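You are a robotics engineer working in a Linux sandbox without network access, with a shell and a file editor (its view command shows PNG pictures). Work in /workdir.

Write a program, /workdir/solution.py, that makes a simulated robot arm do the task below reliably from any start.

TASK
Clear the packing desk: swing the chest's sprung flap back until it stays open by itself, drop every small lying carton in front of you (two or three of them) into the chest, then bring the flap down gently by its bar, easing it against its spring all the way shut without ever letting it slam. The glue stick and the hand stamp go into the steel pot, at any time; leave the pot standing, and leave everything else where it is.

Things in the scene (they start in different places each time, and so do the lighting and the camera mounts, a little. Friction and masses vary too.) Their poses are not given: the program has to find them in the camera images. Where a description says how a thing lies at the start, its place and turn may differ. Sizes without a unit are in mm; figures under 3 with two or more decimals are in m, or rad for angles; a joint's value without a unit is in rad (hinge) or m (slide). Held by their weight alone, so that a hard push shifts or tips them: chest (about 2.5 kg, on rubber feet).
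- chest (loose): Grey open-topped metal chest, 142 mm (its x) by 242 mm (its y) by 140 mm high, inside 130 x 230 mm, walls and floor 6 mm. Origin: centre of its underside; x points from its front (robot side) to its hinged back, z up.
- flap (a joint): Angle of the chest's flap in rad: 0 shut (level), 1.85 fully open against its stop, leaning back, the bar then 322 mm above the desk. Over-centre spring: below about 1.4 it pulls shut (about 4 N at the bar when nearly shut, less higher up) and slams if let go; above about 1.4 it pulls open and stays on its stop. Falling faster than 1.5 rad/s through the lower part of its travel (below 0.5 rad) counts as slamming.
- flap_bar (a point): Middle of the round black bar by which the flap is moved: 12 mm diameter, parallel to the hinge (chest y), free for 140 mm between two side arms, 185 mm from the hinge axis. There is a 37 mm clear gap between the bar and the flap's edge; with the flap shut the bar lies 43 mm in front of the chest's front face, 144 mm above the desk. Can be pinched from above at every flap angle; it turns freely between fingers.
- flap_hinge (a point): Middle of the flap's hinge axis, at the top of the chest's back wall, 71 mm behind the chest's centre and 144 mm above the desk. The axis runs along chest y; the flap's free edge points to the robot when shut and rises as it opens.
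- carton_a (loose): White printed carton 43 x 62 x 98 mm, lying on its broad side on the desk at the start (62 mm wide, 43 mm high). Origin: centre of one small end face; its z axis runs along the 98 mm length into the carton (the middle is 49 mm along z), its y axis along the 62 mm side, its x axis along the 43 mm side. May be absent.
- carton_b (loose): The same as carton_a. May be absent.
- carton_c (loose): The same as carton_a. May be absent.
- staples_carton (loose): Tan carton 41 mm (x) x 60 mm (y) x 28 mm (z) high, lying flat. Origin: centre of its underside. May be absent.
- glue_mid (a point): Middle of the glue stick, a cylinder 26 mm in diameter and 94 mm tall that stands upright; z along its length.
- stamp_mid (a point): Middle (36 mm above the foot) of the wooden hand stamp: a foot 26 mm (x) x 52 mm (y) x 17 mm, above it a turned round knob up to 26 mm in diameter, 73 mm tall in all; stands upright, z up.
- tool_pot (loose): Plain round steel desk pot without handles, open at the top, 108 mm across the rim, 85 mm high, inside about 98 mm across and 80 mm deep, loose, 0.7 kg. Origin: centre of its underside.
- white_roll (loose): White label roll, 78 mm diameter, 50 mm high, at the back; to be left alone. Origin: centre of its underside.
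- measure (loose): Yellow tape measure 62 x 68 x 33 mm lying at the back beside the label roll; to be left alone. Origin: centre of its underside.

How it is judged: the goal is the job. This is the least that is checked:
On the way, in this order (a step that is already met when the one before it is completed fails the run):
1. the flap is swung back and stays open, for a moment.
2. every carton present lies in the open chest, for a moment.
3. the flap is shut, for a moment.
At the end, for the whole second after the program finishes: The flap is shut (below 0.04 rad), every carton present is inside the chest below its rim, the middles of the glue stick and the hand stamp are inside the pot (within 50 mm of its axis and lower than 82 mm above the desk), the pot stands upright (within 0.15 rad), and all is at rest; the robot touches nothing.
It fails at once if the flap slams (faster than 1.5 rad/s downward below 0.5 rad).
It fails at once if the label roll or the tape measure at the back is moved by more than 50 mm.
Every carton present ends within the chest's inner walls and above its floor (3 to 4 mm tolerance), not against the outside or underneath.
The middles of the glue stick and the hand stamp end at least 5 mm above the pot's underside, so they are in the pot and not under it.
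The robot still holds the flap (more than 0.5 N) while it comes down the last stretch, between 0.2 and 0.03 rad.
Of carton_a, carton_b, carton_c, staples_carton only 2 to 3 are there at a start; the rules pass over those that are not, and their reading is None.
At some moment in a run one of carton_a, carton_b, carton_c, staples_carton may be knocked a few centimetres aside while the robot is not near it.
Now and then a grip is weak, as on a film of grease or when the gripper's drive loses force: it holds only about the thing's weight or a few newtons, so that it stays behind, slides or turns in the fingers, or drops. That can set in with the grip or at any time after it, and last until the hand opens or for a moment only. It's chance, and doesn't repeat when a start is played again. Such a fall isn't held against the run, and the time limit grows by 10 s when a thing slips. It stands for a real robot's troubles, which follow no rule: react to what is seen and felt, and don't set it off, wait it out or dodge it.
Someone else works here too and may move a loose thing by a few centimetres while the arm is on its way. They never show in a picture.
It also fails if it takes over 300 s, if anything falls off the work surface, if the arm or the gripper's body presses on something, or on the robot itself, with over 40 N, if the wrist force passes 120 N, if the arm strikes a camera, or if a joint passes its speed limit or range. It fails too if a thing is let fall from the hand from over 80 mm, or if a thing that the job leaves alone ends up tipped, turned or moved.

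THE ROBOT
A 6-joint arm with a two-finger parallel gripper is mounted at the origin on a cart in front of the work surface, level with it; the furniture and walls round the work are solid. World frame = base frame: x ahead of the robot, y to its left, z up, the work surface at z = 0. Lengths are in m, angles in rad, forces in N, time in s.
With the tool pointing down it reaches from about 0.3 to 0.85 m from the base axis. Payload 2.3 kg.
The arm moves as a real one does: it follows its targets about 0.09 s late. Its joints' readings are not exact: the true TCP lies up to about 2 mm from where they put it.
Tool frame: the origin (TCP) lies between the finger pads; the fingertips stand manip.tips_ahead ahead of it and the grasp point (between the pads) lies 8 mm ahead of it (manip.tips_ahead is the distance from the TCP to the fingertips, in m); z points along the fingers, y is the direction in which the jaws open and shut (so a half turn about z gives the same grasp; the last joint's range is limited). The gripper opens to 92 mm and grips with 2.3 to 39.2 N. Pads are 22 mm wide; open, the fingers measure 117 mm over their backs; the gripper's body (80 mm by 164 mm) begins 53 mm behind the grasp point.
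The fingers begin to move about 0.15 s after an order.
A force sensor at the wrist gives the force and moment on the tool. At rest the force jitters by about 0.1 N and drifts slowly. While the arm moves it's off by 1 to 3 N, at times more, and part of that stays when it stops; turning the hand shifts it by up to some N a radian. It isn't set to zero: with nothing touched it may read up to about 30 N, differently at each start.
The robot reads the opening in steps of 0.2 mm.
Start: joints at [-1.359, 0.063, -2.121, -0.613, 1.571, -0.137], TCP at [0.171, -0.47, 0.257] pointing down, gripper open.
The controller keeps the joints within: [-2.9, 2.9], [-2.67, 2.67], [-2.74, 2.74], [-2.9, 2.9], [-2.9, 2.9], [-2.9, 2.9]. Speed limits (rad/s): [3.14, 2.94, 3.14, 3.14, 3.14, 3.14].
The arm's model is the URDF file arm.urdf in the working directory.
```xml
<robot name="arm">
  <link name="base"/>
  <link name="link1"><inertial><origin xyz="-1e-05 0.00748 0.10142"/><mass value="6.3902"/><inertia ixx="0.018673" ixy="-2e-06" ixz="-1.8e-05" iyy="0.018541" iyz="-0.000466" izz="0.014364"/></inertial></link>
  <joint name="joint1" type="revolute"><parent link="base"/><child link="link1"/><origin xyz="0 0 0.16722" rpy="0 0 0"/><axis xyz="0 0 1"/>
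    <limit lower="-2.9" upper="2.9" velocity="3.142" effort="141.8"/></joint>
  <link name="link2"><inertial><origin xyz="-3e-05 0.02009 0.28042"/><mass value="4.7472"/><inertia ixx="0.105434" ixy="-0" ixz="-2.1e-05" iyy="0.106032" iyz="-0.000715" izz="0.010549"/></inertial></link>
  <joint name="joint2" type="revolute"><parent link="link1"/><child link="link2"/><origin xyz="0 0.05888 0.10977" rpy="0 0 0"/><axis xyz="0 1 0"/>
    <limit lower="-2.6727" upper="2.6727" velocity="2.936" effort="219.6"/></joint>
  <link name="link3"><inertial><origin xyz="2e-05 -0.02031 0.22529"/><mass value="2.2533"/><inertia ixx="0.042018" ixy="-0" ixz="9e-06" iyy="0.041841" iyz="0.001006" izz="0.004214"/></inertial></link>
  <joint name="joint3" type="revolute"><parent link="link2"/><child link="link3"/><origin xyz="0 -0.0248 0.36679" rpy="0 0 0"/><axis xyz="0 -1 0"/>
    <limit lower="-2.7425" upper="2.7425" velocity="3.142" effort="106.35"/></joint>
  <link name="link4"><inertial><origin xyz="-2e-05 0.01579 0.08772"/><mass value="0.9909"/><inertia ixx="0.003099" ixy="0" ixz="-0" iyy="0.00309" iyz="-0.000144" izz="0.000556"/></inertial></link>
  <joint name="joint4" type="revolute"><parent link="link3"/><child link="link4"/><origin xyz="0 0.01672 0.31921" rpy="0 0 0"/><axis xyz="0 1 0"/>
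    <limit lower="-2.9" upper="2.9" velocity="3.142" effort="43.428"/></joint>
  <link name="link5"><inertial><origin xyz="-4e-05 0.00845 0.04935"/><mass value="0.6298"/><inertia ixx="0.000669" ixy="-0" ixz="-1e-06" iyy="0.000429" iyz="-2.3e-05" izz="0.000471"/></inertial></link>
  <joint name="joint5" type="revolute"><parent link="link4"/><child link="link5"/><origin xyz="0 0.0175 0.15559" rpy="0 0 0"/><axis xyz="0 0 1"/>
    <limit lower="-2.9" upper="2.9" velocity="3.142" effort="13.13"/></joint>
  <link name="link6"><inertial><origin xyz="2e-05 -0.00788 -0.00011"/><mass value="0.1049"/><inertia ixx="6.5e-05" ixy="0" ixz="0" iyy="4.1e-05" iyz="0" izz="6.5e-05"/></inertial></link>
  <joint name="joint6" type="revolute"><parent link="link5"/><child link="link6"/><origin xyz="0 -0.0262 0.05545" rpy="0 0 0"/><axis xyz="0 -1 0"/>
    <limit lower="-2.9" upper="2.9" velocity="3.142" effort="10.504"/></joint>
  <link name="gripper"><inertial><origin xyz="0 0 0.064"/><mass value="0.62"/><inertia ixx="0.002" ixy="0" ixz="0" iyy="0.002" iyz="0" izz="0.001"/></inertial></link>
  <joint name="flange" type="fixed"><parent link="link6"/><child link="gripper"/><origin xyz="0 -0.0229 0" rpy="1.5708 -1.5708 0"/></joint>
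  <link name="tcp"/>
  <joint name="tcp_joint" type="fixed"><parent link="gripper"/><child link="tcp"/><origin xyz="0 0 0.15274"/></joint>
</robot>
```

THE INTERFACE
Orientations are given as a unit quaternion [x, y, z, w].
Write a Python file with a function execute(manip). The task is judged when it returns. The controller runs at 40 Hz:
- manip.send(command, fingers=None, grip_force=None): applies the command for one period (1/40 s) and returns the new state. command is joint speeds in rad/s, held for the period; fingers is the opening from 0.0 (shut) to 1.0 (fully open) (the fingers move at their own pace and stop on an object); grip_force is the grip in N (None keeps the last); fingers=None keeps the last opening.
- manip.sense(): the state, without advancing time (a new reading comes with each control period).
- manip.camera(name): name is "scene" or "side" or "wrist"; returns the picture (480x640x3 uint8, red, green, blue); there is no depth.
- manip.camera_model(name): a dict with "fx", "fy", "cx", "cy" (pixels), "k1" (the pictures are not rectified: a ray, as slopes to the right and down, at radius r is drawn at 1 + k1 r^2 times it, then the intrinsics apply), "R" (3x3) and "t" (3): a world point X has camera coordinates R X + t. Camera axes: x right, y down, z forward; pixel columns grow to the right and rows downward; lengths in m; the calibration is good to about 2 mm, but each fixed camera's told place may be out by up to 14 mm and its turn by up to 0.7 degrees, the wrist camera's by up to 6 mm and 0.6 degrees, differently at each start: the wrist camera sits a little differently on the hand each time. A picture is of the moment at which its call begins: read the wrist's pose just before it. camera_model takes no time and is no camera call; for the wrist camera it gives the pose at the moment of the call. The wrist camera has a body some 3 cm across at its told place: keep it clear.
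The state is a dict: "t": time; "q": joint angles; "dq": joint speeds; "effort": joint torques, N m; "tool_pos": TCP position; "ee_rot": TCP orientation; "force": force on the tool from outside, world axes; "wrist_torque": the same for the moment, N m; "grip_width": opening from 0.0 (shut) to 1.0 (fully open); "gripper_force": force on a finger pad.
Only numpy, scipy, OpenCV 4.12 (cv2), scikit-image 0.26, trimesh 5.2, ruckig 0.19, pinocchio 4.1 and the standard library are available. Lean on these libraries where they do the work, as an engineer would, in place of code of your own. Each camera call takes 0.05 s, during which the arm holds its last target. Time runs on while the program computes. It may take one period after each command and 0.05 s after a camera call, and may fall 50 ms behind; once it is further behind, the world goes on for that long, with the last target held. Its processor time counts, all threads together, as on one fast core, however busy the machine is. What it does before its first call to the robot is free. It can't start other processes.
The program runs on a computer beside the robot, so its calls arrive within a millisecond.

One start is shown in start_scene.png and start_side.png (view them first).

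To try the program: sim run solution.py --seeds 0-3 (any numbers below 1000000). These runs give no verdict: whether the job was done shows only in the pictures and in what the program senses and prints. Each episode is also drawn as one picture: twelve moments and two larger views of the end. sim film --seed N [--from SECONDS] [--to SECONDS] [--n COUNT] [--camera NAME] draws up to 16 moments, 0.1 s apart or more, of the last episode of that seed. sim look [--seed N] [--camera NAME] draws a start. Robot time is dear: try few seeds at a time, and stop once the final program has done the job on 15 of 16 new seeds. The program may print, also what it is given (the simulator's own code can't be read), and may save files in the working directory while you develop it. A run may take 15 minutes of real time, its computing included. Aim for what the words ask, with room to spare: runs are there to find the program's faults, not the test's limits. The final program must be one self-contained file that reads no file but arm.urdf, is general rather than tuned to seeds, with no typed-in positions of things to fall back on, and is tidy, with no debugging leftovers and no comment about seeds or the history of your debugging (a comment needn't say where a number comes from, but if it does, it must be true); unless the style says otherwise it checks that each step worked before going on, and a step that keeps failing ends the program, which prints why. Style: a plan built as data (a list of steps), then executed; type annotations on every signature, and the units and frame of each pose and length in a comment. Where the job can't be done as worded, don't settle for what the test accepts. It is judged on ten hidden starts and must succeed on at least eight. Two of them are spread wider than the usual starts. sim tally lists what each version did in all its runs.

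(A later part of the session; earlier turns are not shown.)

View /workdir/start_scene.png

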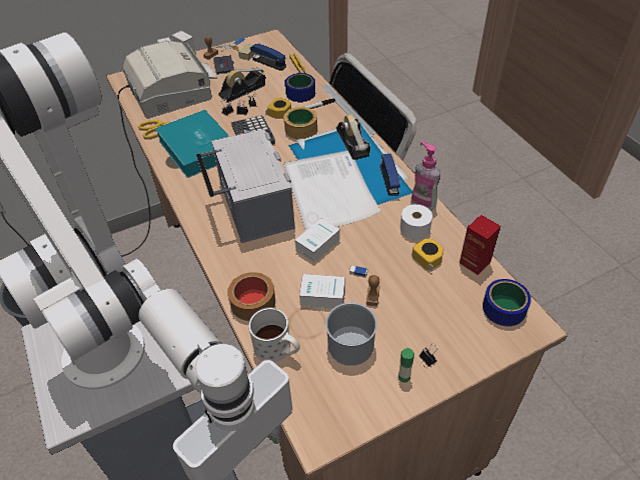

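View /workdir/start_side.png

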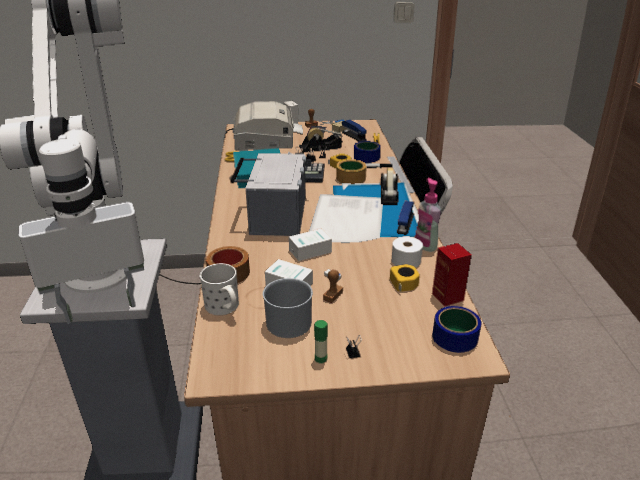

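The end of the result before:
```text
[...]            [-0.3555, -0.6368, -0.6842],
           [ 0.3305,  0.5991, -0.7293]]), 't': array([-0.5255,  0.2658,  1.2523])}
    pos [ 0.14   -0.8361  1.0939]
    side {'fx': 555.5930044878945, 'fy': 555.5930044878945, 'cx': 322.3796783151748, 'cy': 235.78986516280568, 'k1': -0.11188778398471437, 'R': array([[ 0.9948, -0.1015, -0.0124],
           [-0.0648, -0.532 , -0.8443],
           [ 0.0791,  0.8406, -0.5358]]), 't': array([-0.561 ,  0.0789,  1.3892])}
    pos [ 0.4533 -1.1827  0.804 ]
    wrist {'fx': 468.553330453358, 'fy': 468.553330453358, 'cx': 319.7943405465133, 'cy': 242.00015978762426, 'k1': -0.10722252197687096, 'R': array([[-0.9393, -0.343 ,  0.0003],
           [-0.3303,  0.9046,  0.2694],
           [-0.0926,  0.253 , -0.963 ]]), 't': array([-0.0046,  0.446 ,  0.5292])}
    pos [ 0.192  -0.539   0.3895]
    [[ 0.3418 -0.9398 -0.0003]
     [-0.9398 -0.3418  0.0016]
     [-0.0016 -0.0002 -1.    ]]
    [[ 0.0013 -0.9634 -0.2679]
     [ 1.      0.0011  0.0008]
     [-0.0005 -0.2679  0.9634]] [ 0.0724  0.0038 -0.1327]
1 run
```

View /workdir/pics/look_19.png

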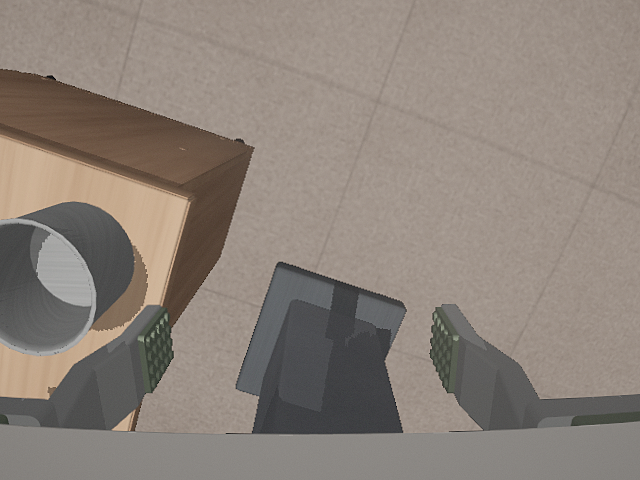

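```bash
cd /workdir; cat > dev/rect0.py <<'E'
import cv2,numpy as np
R=np.array([[ 0.8743, -0.4854, -0.0025],[-0.3555, -0.6368, -0.6842],[ 0.3305,  0.5991, -0.7293]]);t=np.array([-0.5255,  0.2658,  1.2523])
im=cv2.imread('pics/look_1.png')
xs=np.arange(1.1,0.1,-0.001);ys=np.arange(0.7,-0.7,-0.001)
X,Y=np.meshgrid(xs,ys,indexing='ij')
P=np.stack([X,Y,0*X],-1)@R.T+t
o=cv2.remap(im,(594.3*P[...,0]/P[...,2]+332.9).astype('f4'),(594.3*P[...,1]/P[...,2]+233.3).astype('f4'),cv2.INTER_CUBIC)
for i in range(0,1000,100): cv2.line(o,(0,i),(1400,i),(0,255,255),1);cv2.putText(o,'%.1f'%xs[i],(0,i+14),0,.5,(0,0,255))
for i in range(0,1400,100): cv2.line(o,(i,0),(i,1000),(0,255,255),1);cv2.putText(o,'%.1f'%ys[i],(i,30),0,.5,(0,0,255))
cv2.imwrite('o.png',o)
E
python3 dev/rect0.py
```

View /workdir/o.png

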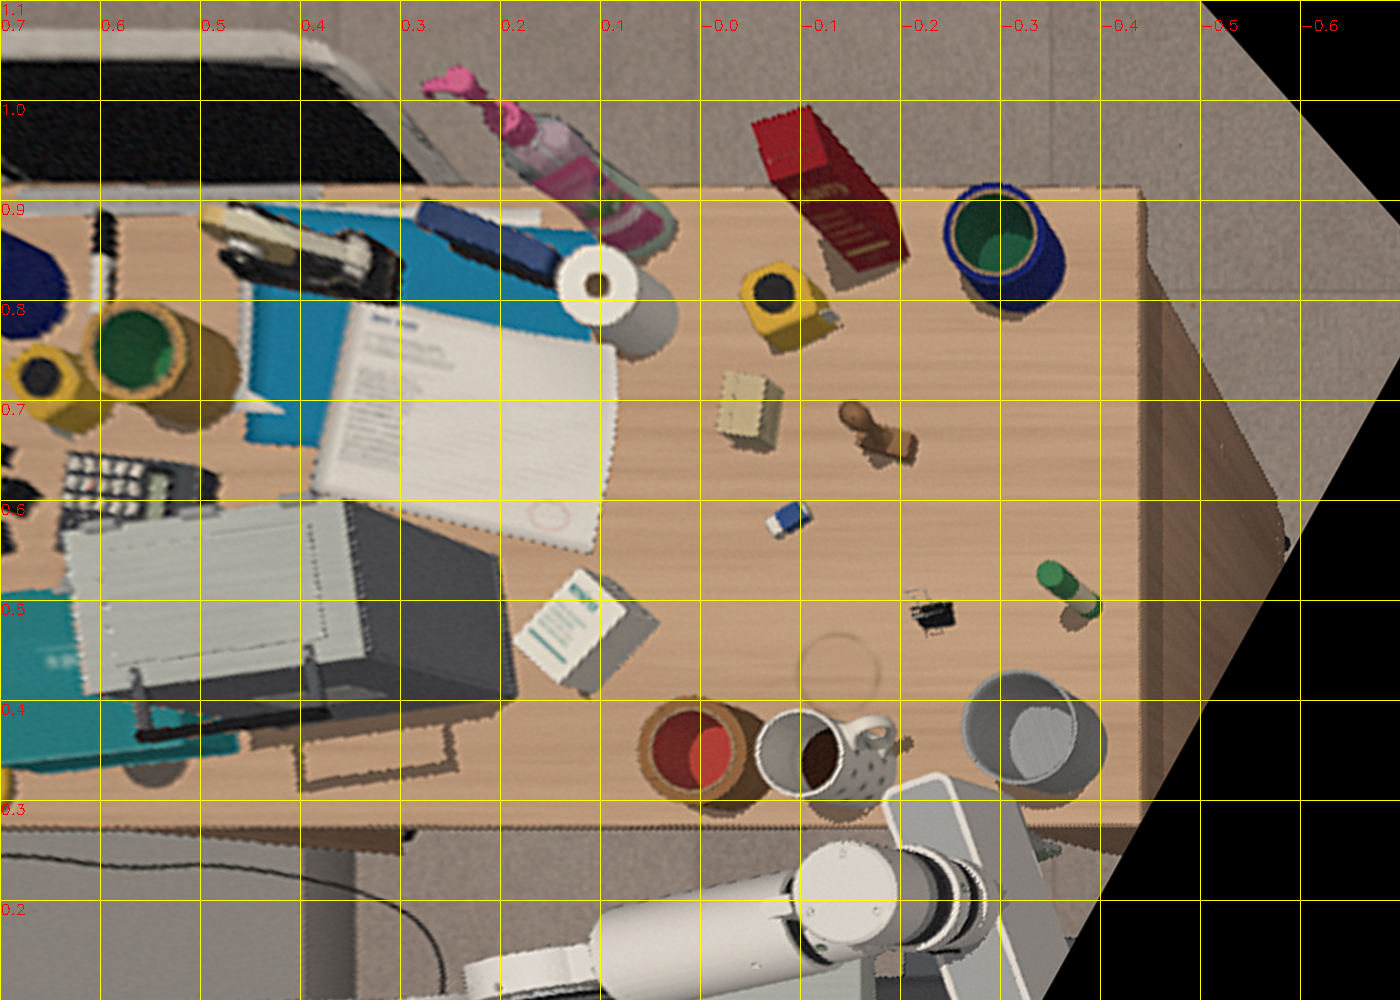

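```bash
cd /workdir; cat > dev/base.py <<'E'
import numpy as np, cv2, pickle, time
import pinocchio as pin
from scipy.spatial.transform import Rotation as Ro
DT=1/40
def down(yaw,pitch=0.):
    return Ro.from_euler('z',yaw).as_matrix()@Ro.from_euler('y',-pitch).as_matrix()@np.diag([1.,-1,-1])
class Arm:
    def __init__(s,m):
        s.m=m; s.model=pin.buildModelFromUrdf('arm.urdf'); s.data=s.model.createData(); s.f=s.model.getFrameId('tcp')
        s.st=m.sense(); s.q=np.array(s.st['q']); s.log=[]
    def fk(s,q):
        pin.framesForwardKinematics(s.model,s.data,q); M=s.data.oMf[s.f]; return M.translation.copy(),M.rotation.copy()
    def ik(s,p,R,q):
        q=q.copy()
        for _ in range(30):
            p0,R0=s.fk(q); e=np.r_[p-p0,pin.log3(R@R0.T)]
            if abs(e).max()<1e-5: break
            J=pin.computeFrameJacobian(s.model,s.data,q,s.f,pin.LOCAL_WORLD_ALIGNED)
            d=np.linalg.solve(J,e); q+=d/max(1,abs(d).max()/.4)
        return q
    def step(s,q,**k):
        s.st=s.m.send((q-s.q)/DT,**k); s.q=q.copy(); s.log.append(dict(s.st,qt=q.copy()))
    def wait(s,T,**k):
        for _ in range(int(T/DT)): s.step(s.q,**k)
    def goto(s,p,yaw,pitch=0.):
        g=s.q.copy(); g[0]=np.arctan2(p[1],p[0]); g[5]=g[0]-yaw
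        q1=s.ik(np.array(p),down(yaw,pitch),g); q0=s.q.copy()
        n=int(max(.8,abs(q1-q0).max()*1.875/1.8)/DT)
        for u in np.linspace(0,1,n+1)[1:]: s.step(q0+(q1-q0)*(10*u**3-15*u**4+6*u**5))
    def line(s,p,R,T):
        p0,R0=s.fk(s.q); w=pin.log3(R@R0.T)
        for u in np.linspace(0,1,int(T/DT)+1)[1:]:
            u=10*u**3-15*u**4+6*u**5; s.step(s.ik(p0+(p-p0)*u,pin.exp3(w*u)@R0,s.q))
    def shot(s,name):
        st=s.m.sense(); mod=s.m.camera_model(name); return dict(name=name,model=mod,st=st,img=s.m.camera(name))
VIEWS=[((.42,-.36,.38),-1.3),((.58,-.28,.38),0.),((.70,-.05,.38),0.),((.55,-.08,.30),-1.57),((.55,-.05,.38),1.57),((.62,.2,.38),0.),((.48,.36,.42),1.57),((.48,.20,.36),-1.2)]
E
cat dev/base.py > dev/survey.py; cat >> dev/survey.py <<'E'
def execute(m):
    a=Arm(m); S=[a.shot('scene'),a.shot('side')]
    for p,y in VIEWS:
        a.goto(p,y); a.wait(.4); S.append(a.shot('wrist')); print(a.q.round(2),(a.st['q']-a.q).round(4),a.st['force'].round(1))
    S+=[a.shot('scene'),a.shot('side')]
    pickle.dump((S,a.log),open('data/s%d.pkl'%int(S[0]['model']['fx']*1000),'wb')); print(int(S[0]['model']['fx']*1000))
E
sim run dev/survey.py --seeds 1; ls data pics
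```

```text
seed 1: ran (18.4 s)
  peaks (forces smoothed over 0.04 s; joint_speed as a share of its limit): {'wrist_N': 2.08, 'joint_speed': 0.58}
  printed:
    [-0.83  0.07 -1.7  -0.19  1.57  0.47] [-0.0018  0.0001 -0.0015 -0.0007  0.     -0.    ] [ 1.5 -8.9 -3.9]
    [-0.56  0.31 -1.4  -0.14  1.57 -0.56] [ 0.     -0.0006  0.0015 -0.0006  0.      0.0001] [ 1.5 -8.3 -4.1]
    [-0.17  0.48 -1.16 -0.07  1.57 -0.17] [-0.0018 -0.0014  0.0008 -0.0006  0.     -0.    ] [ 1.4 -8.1 -4.1]
    [-0.27  0.14 -1.87 -0.45  1.57  1.3 ] [ 0.0002  0.      0.0007 -0.0004 -0.      0.    ] [ 1.1 -8.8 -4.2]
    [-0.21  0.06 -1.7  -0.19  1.57 -1.78] [-0.      0.      0.0008 -0.0007  0.     -0.    ] [ 1.3 -7.8 -4.1]
    [ 0.21  0.33 -1.37 -0.13  1.57  0.21] [ 0.0002 -0.0004  0.0009 -0.0006  0.      0.    ] [ 1.3 -8.5 -4.1]
    [ 0.53  0.18 -1.44 -0.05  1.57 -1.04] [ 0.0002  0.0002  0.0011 -0.0006  0.      0.    ] [ 1.3 -7.9 -4. ]
    [ 0.26 -0.01 -1.84 -0.26  1.57  1.46] [ 0.0001  0.0001  0.0009 -0.0005 -0.      0.    ] [ 1.2 -8.8 -3.9]
    594300
seed 1 drawn, picture: /workdir/pics/film_2_1.png
1 run
data:
s594300.pkl

pics:
film_2_1.png
look_1.png
look_10.png
look_11.png
look_12.png
look_13.png
look_14.png
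look_15.png
look_16.png
look_17.png
look_18.png
look_19.png
look_2.png
look_3.png
look_4.png
look_5.png
look_6.png
look_7.png
look_8.png
look_9.png
```

```bash
cd /workdir; cat > dev/show.py <<'E'
import pickle,sys,cv2,numpy as np
S=pickle.load(open(sys.argv[1],'rb'))[0]
ims=[s['img'][...,::-1] for s in S[2:11]]
cv2.imwrite('o.png',np.vstack([np.hstack(ims[i:i+3]) for i in (0,3,6)]))
E
python3 dev/show.py data/s594300.pkl
```

View /workdir/o.png

View /workdir/pics/film_2_1.png

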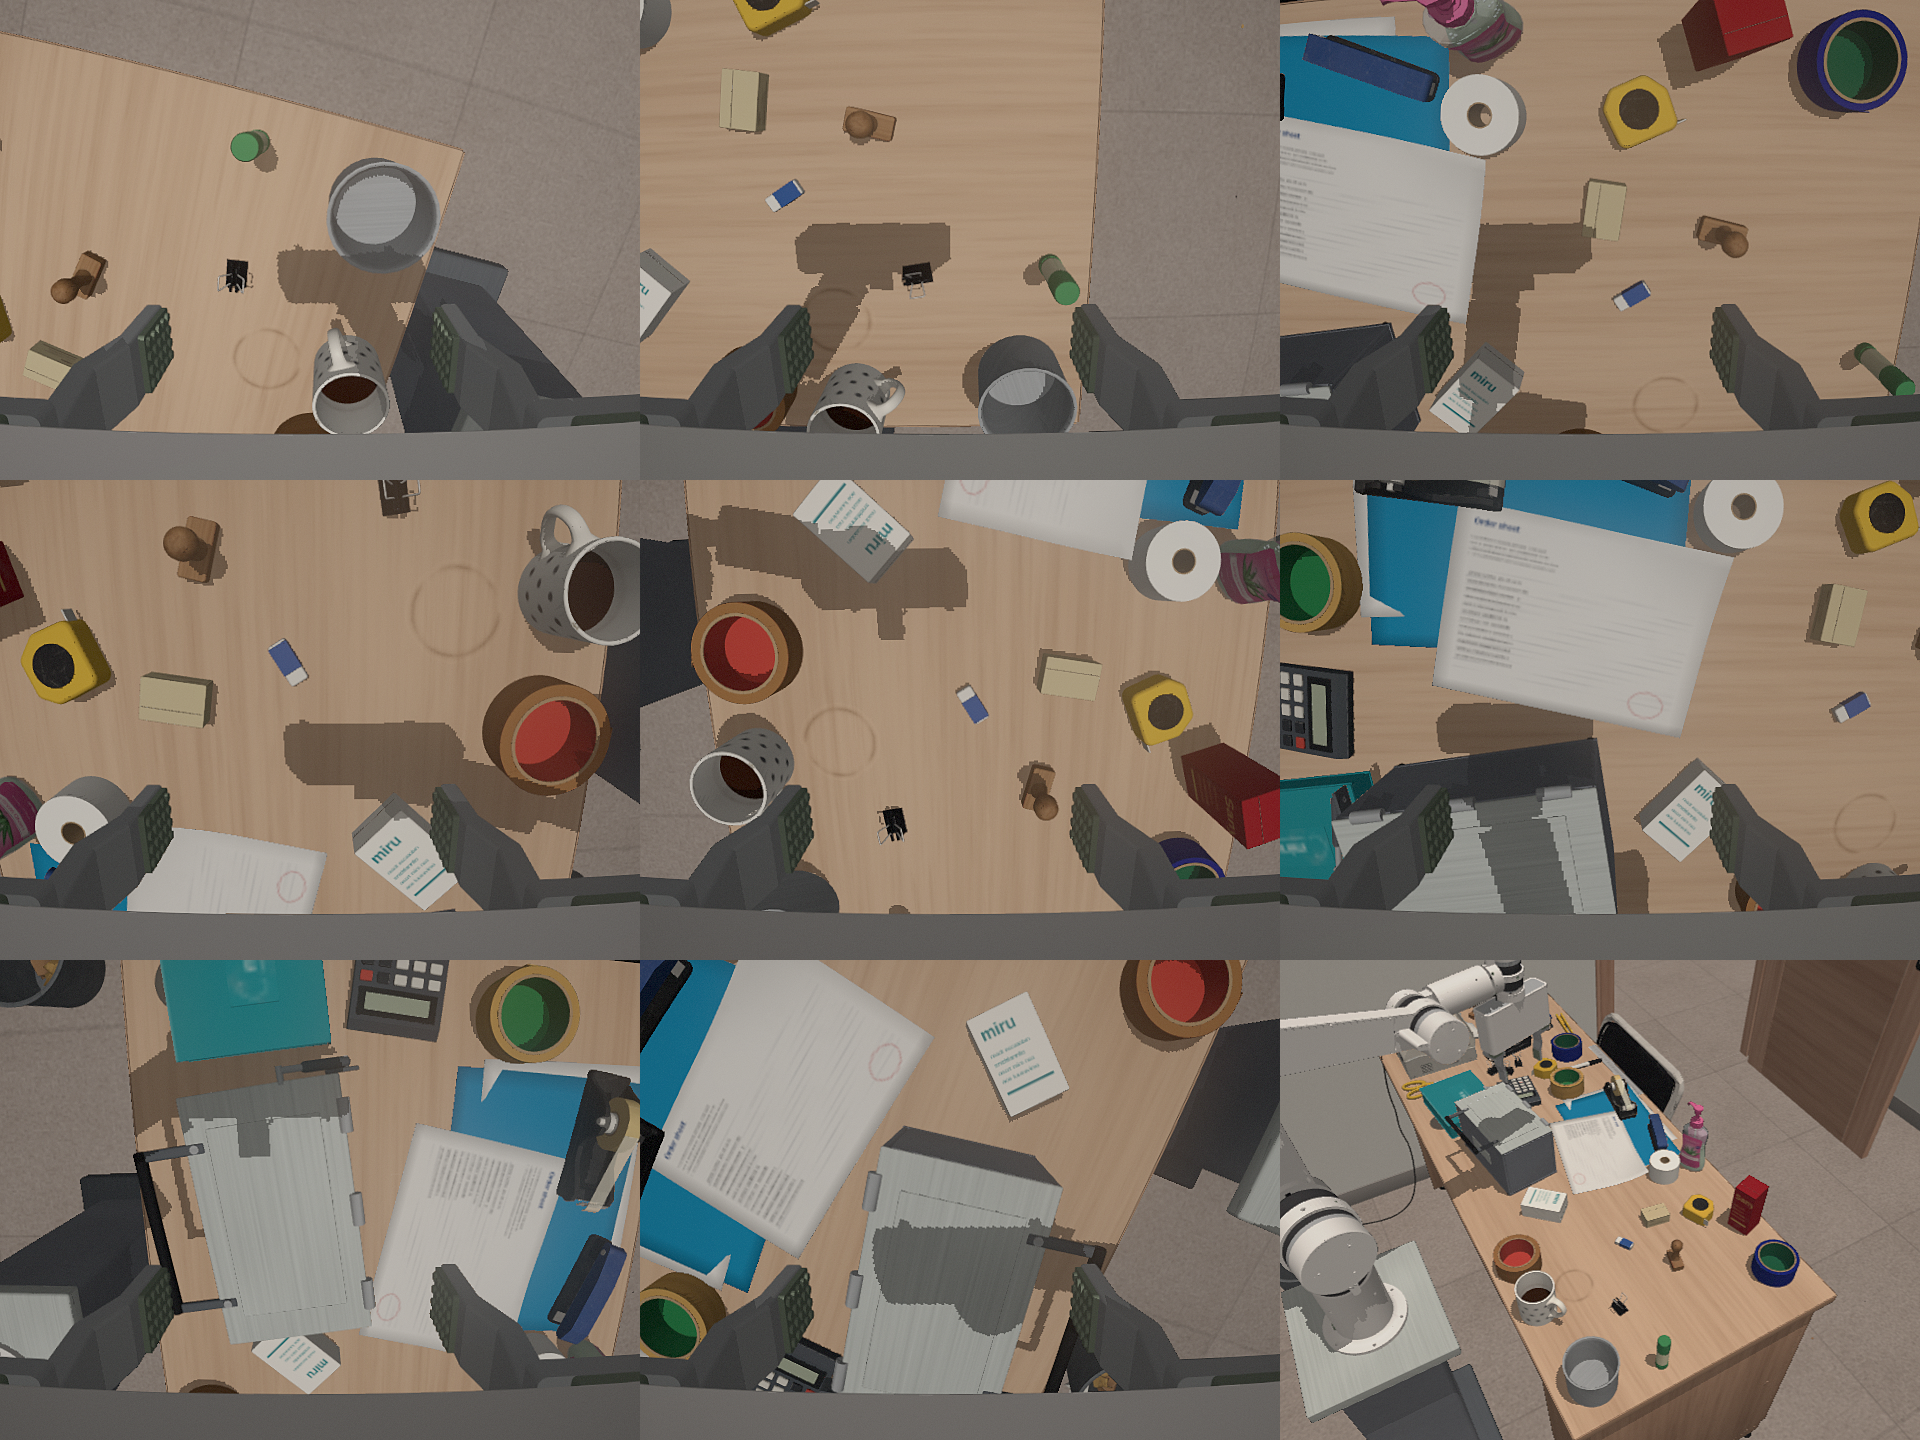

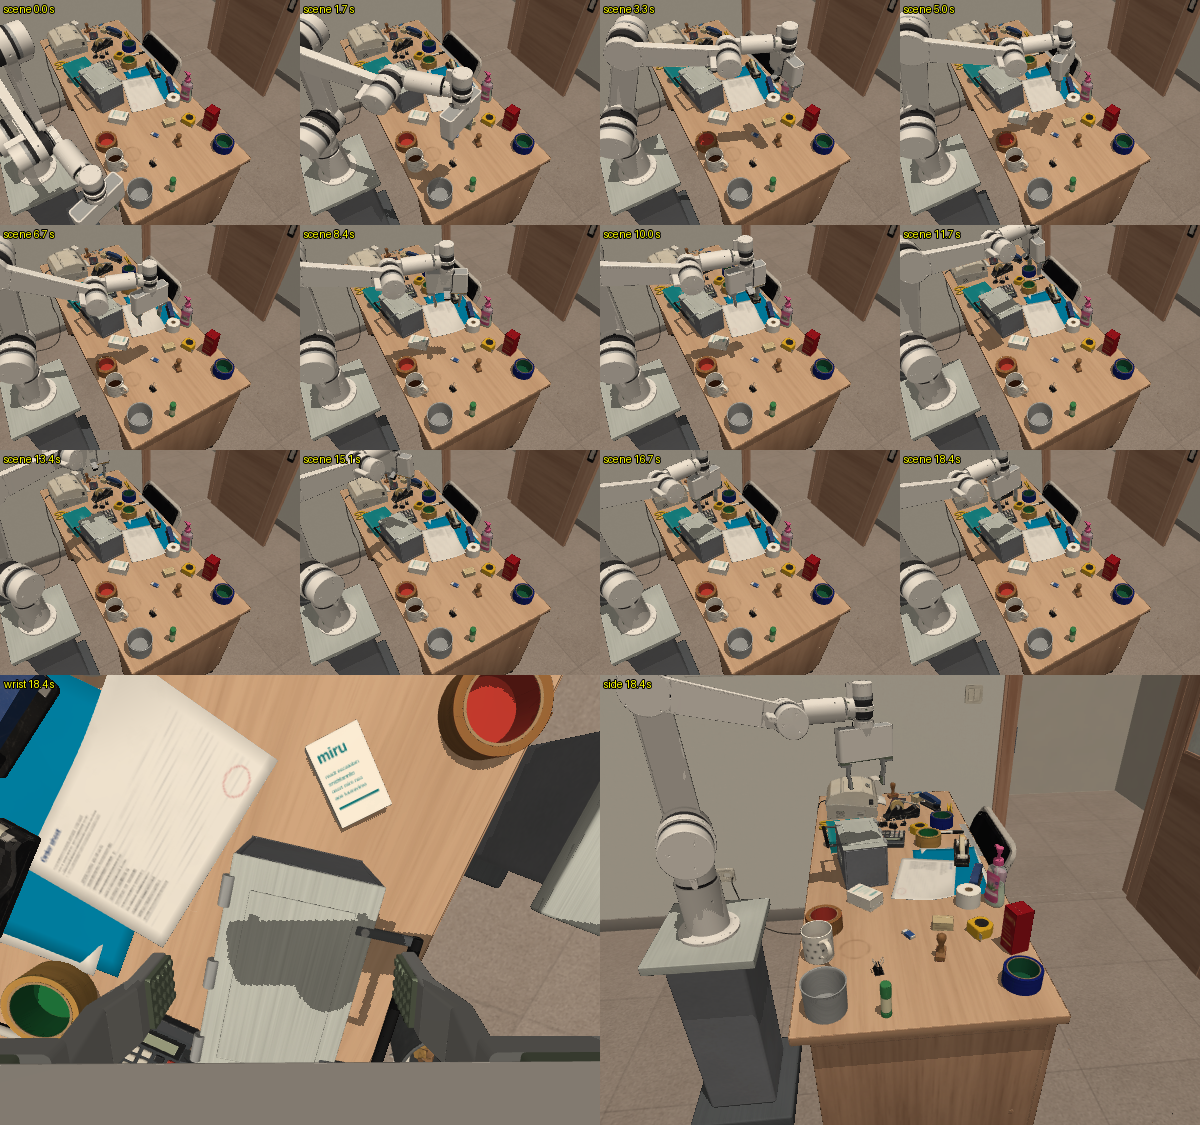

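```bash
cd /workdir; sed -i 's/^VIEWS=.*/VIEWS=[((.42,-.27,.40),-1.3,0),((.60,-.15,.40),-1.57,.3),((.68,-.22,.40),0.,0),((.42,-.15,.42),0.,.1),((.56,-.20,.38),1.3,.3),((.70,.08,.40),0.,-.1),((.50,.08,.42),-1.4,0),((.46,.30,.45),1.57,0),((.44,.26,.45),0.,0)]/' dev/base.py
cat dev/base.py > dev/survey.py; cat >> dev/survey.py <<'E'
def execute(m):
    a=Arm(m); S=[a.shot('scene'),a.shot('side')]
    for p,y,t in VIEWS:
        a.goto(p,y,t); a.wait(.3); S.append(a.shot('wrist'))
    pickle.dump((S,a.log),open('data/s%d.pkl'%int(S[0]['model']['fx']*1000),'wb')); print(int(S[0]['model']['fx']*1000))
E
mv data/s594300.pkl data/old1.pkl
for s in 8 9 11 12 16 18; do sim run dev/survey.py --seeds $s | head -4; mv data/s[0-9]*.pkl data/v$s.pkl; done; python3 dev/show.py data/v8.pkl; cp o.png o1.png;  python3 dev/show.py data/v11.pkl
```

View /workdir/o1.png

View /workdir/o.png

```text
seed 8: ran (17.62 s)
  peaks (forces smoothed over 0.04 s; joint_speed as a share of its limit): {'wrist_N': 2.42, 'joint_speed': 0.59}
  printed:
    594300
seed 9: ran (17.62 s)
  peaks (forces smoothed over 0.04 s; joint_speed as a share of its limit): {'wrist_N': 2.42, 'joint_speed': 0.59}
  printed:
    594300
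seed 11: ran (17.62 s)
  peaks (forces smoothed over 0.04 s; joint_speed as a share of its limit): {'wrist_N': 2.42, 'joint_speed': 0.59}
  printed:
    594300
seed 12: ran (17.62 s)
  peaks (forces smoothed over 0.04 s; joint_speed as a share of its limit): {'wrist_N': 2.42, 'joint_speed': 0.59}
  printed:
    594300
seed 16: ran (17.62 s)
  peaks (forces smoothed over 0.04 s; joint_speed as a share of its limit): {'wrist_N': 2.42, 'joint_speed': 0.59}
  printed:
    594300
seed 18: ran (17.62 s)
  peaks (forces smoothed over 0.04 s; joint_speed as a share of its limit): {'wrist_N': 2.42, 'joint_speed': 0.59}; upsets: ['carton_c knocked at 8.6 s']
  printed:
    594300
```

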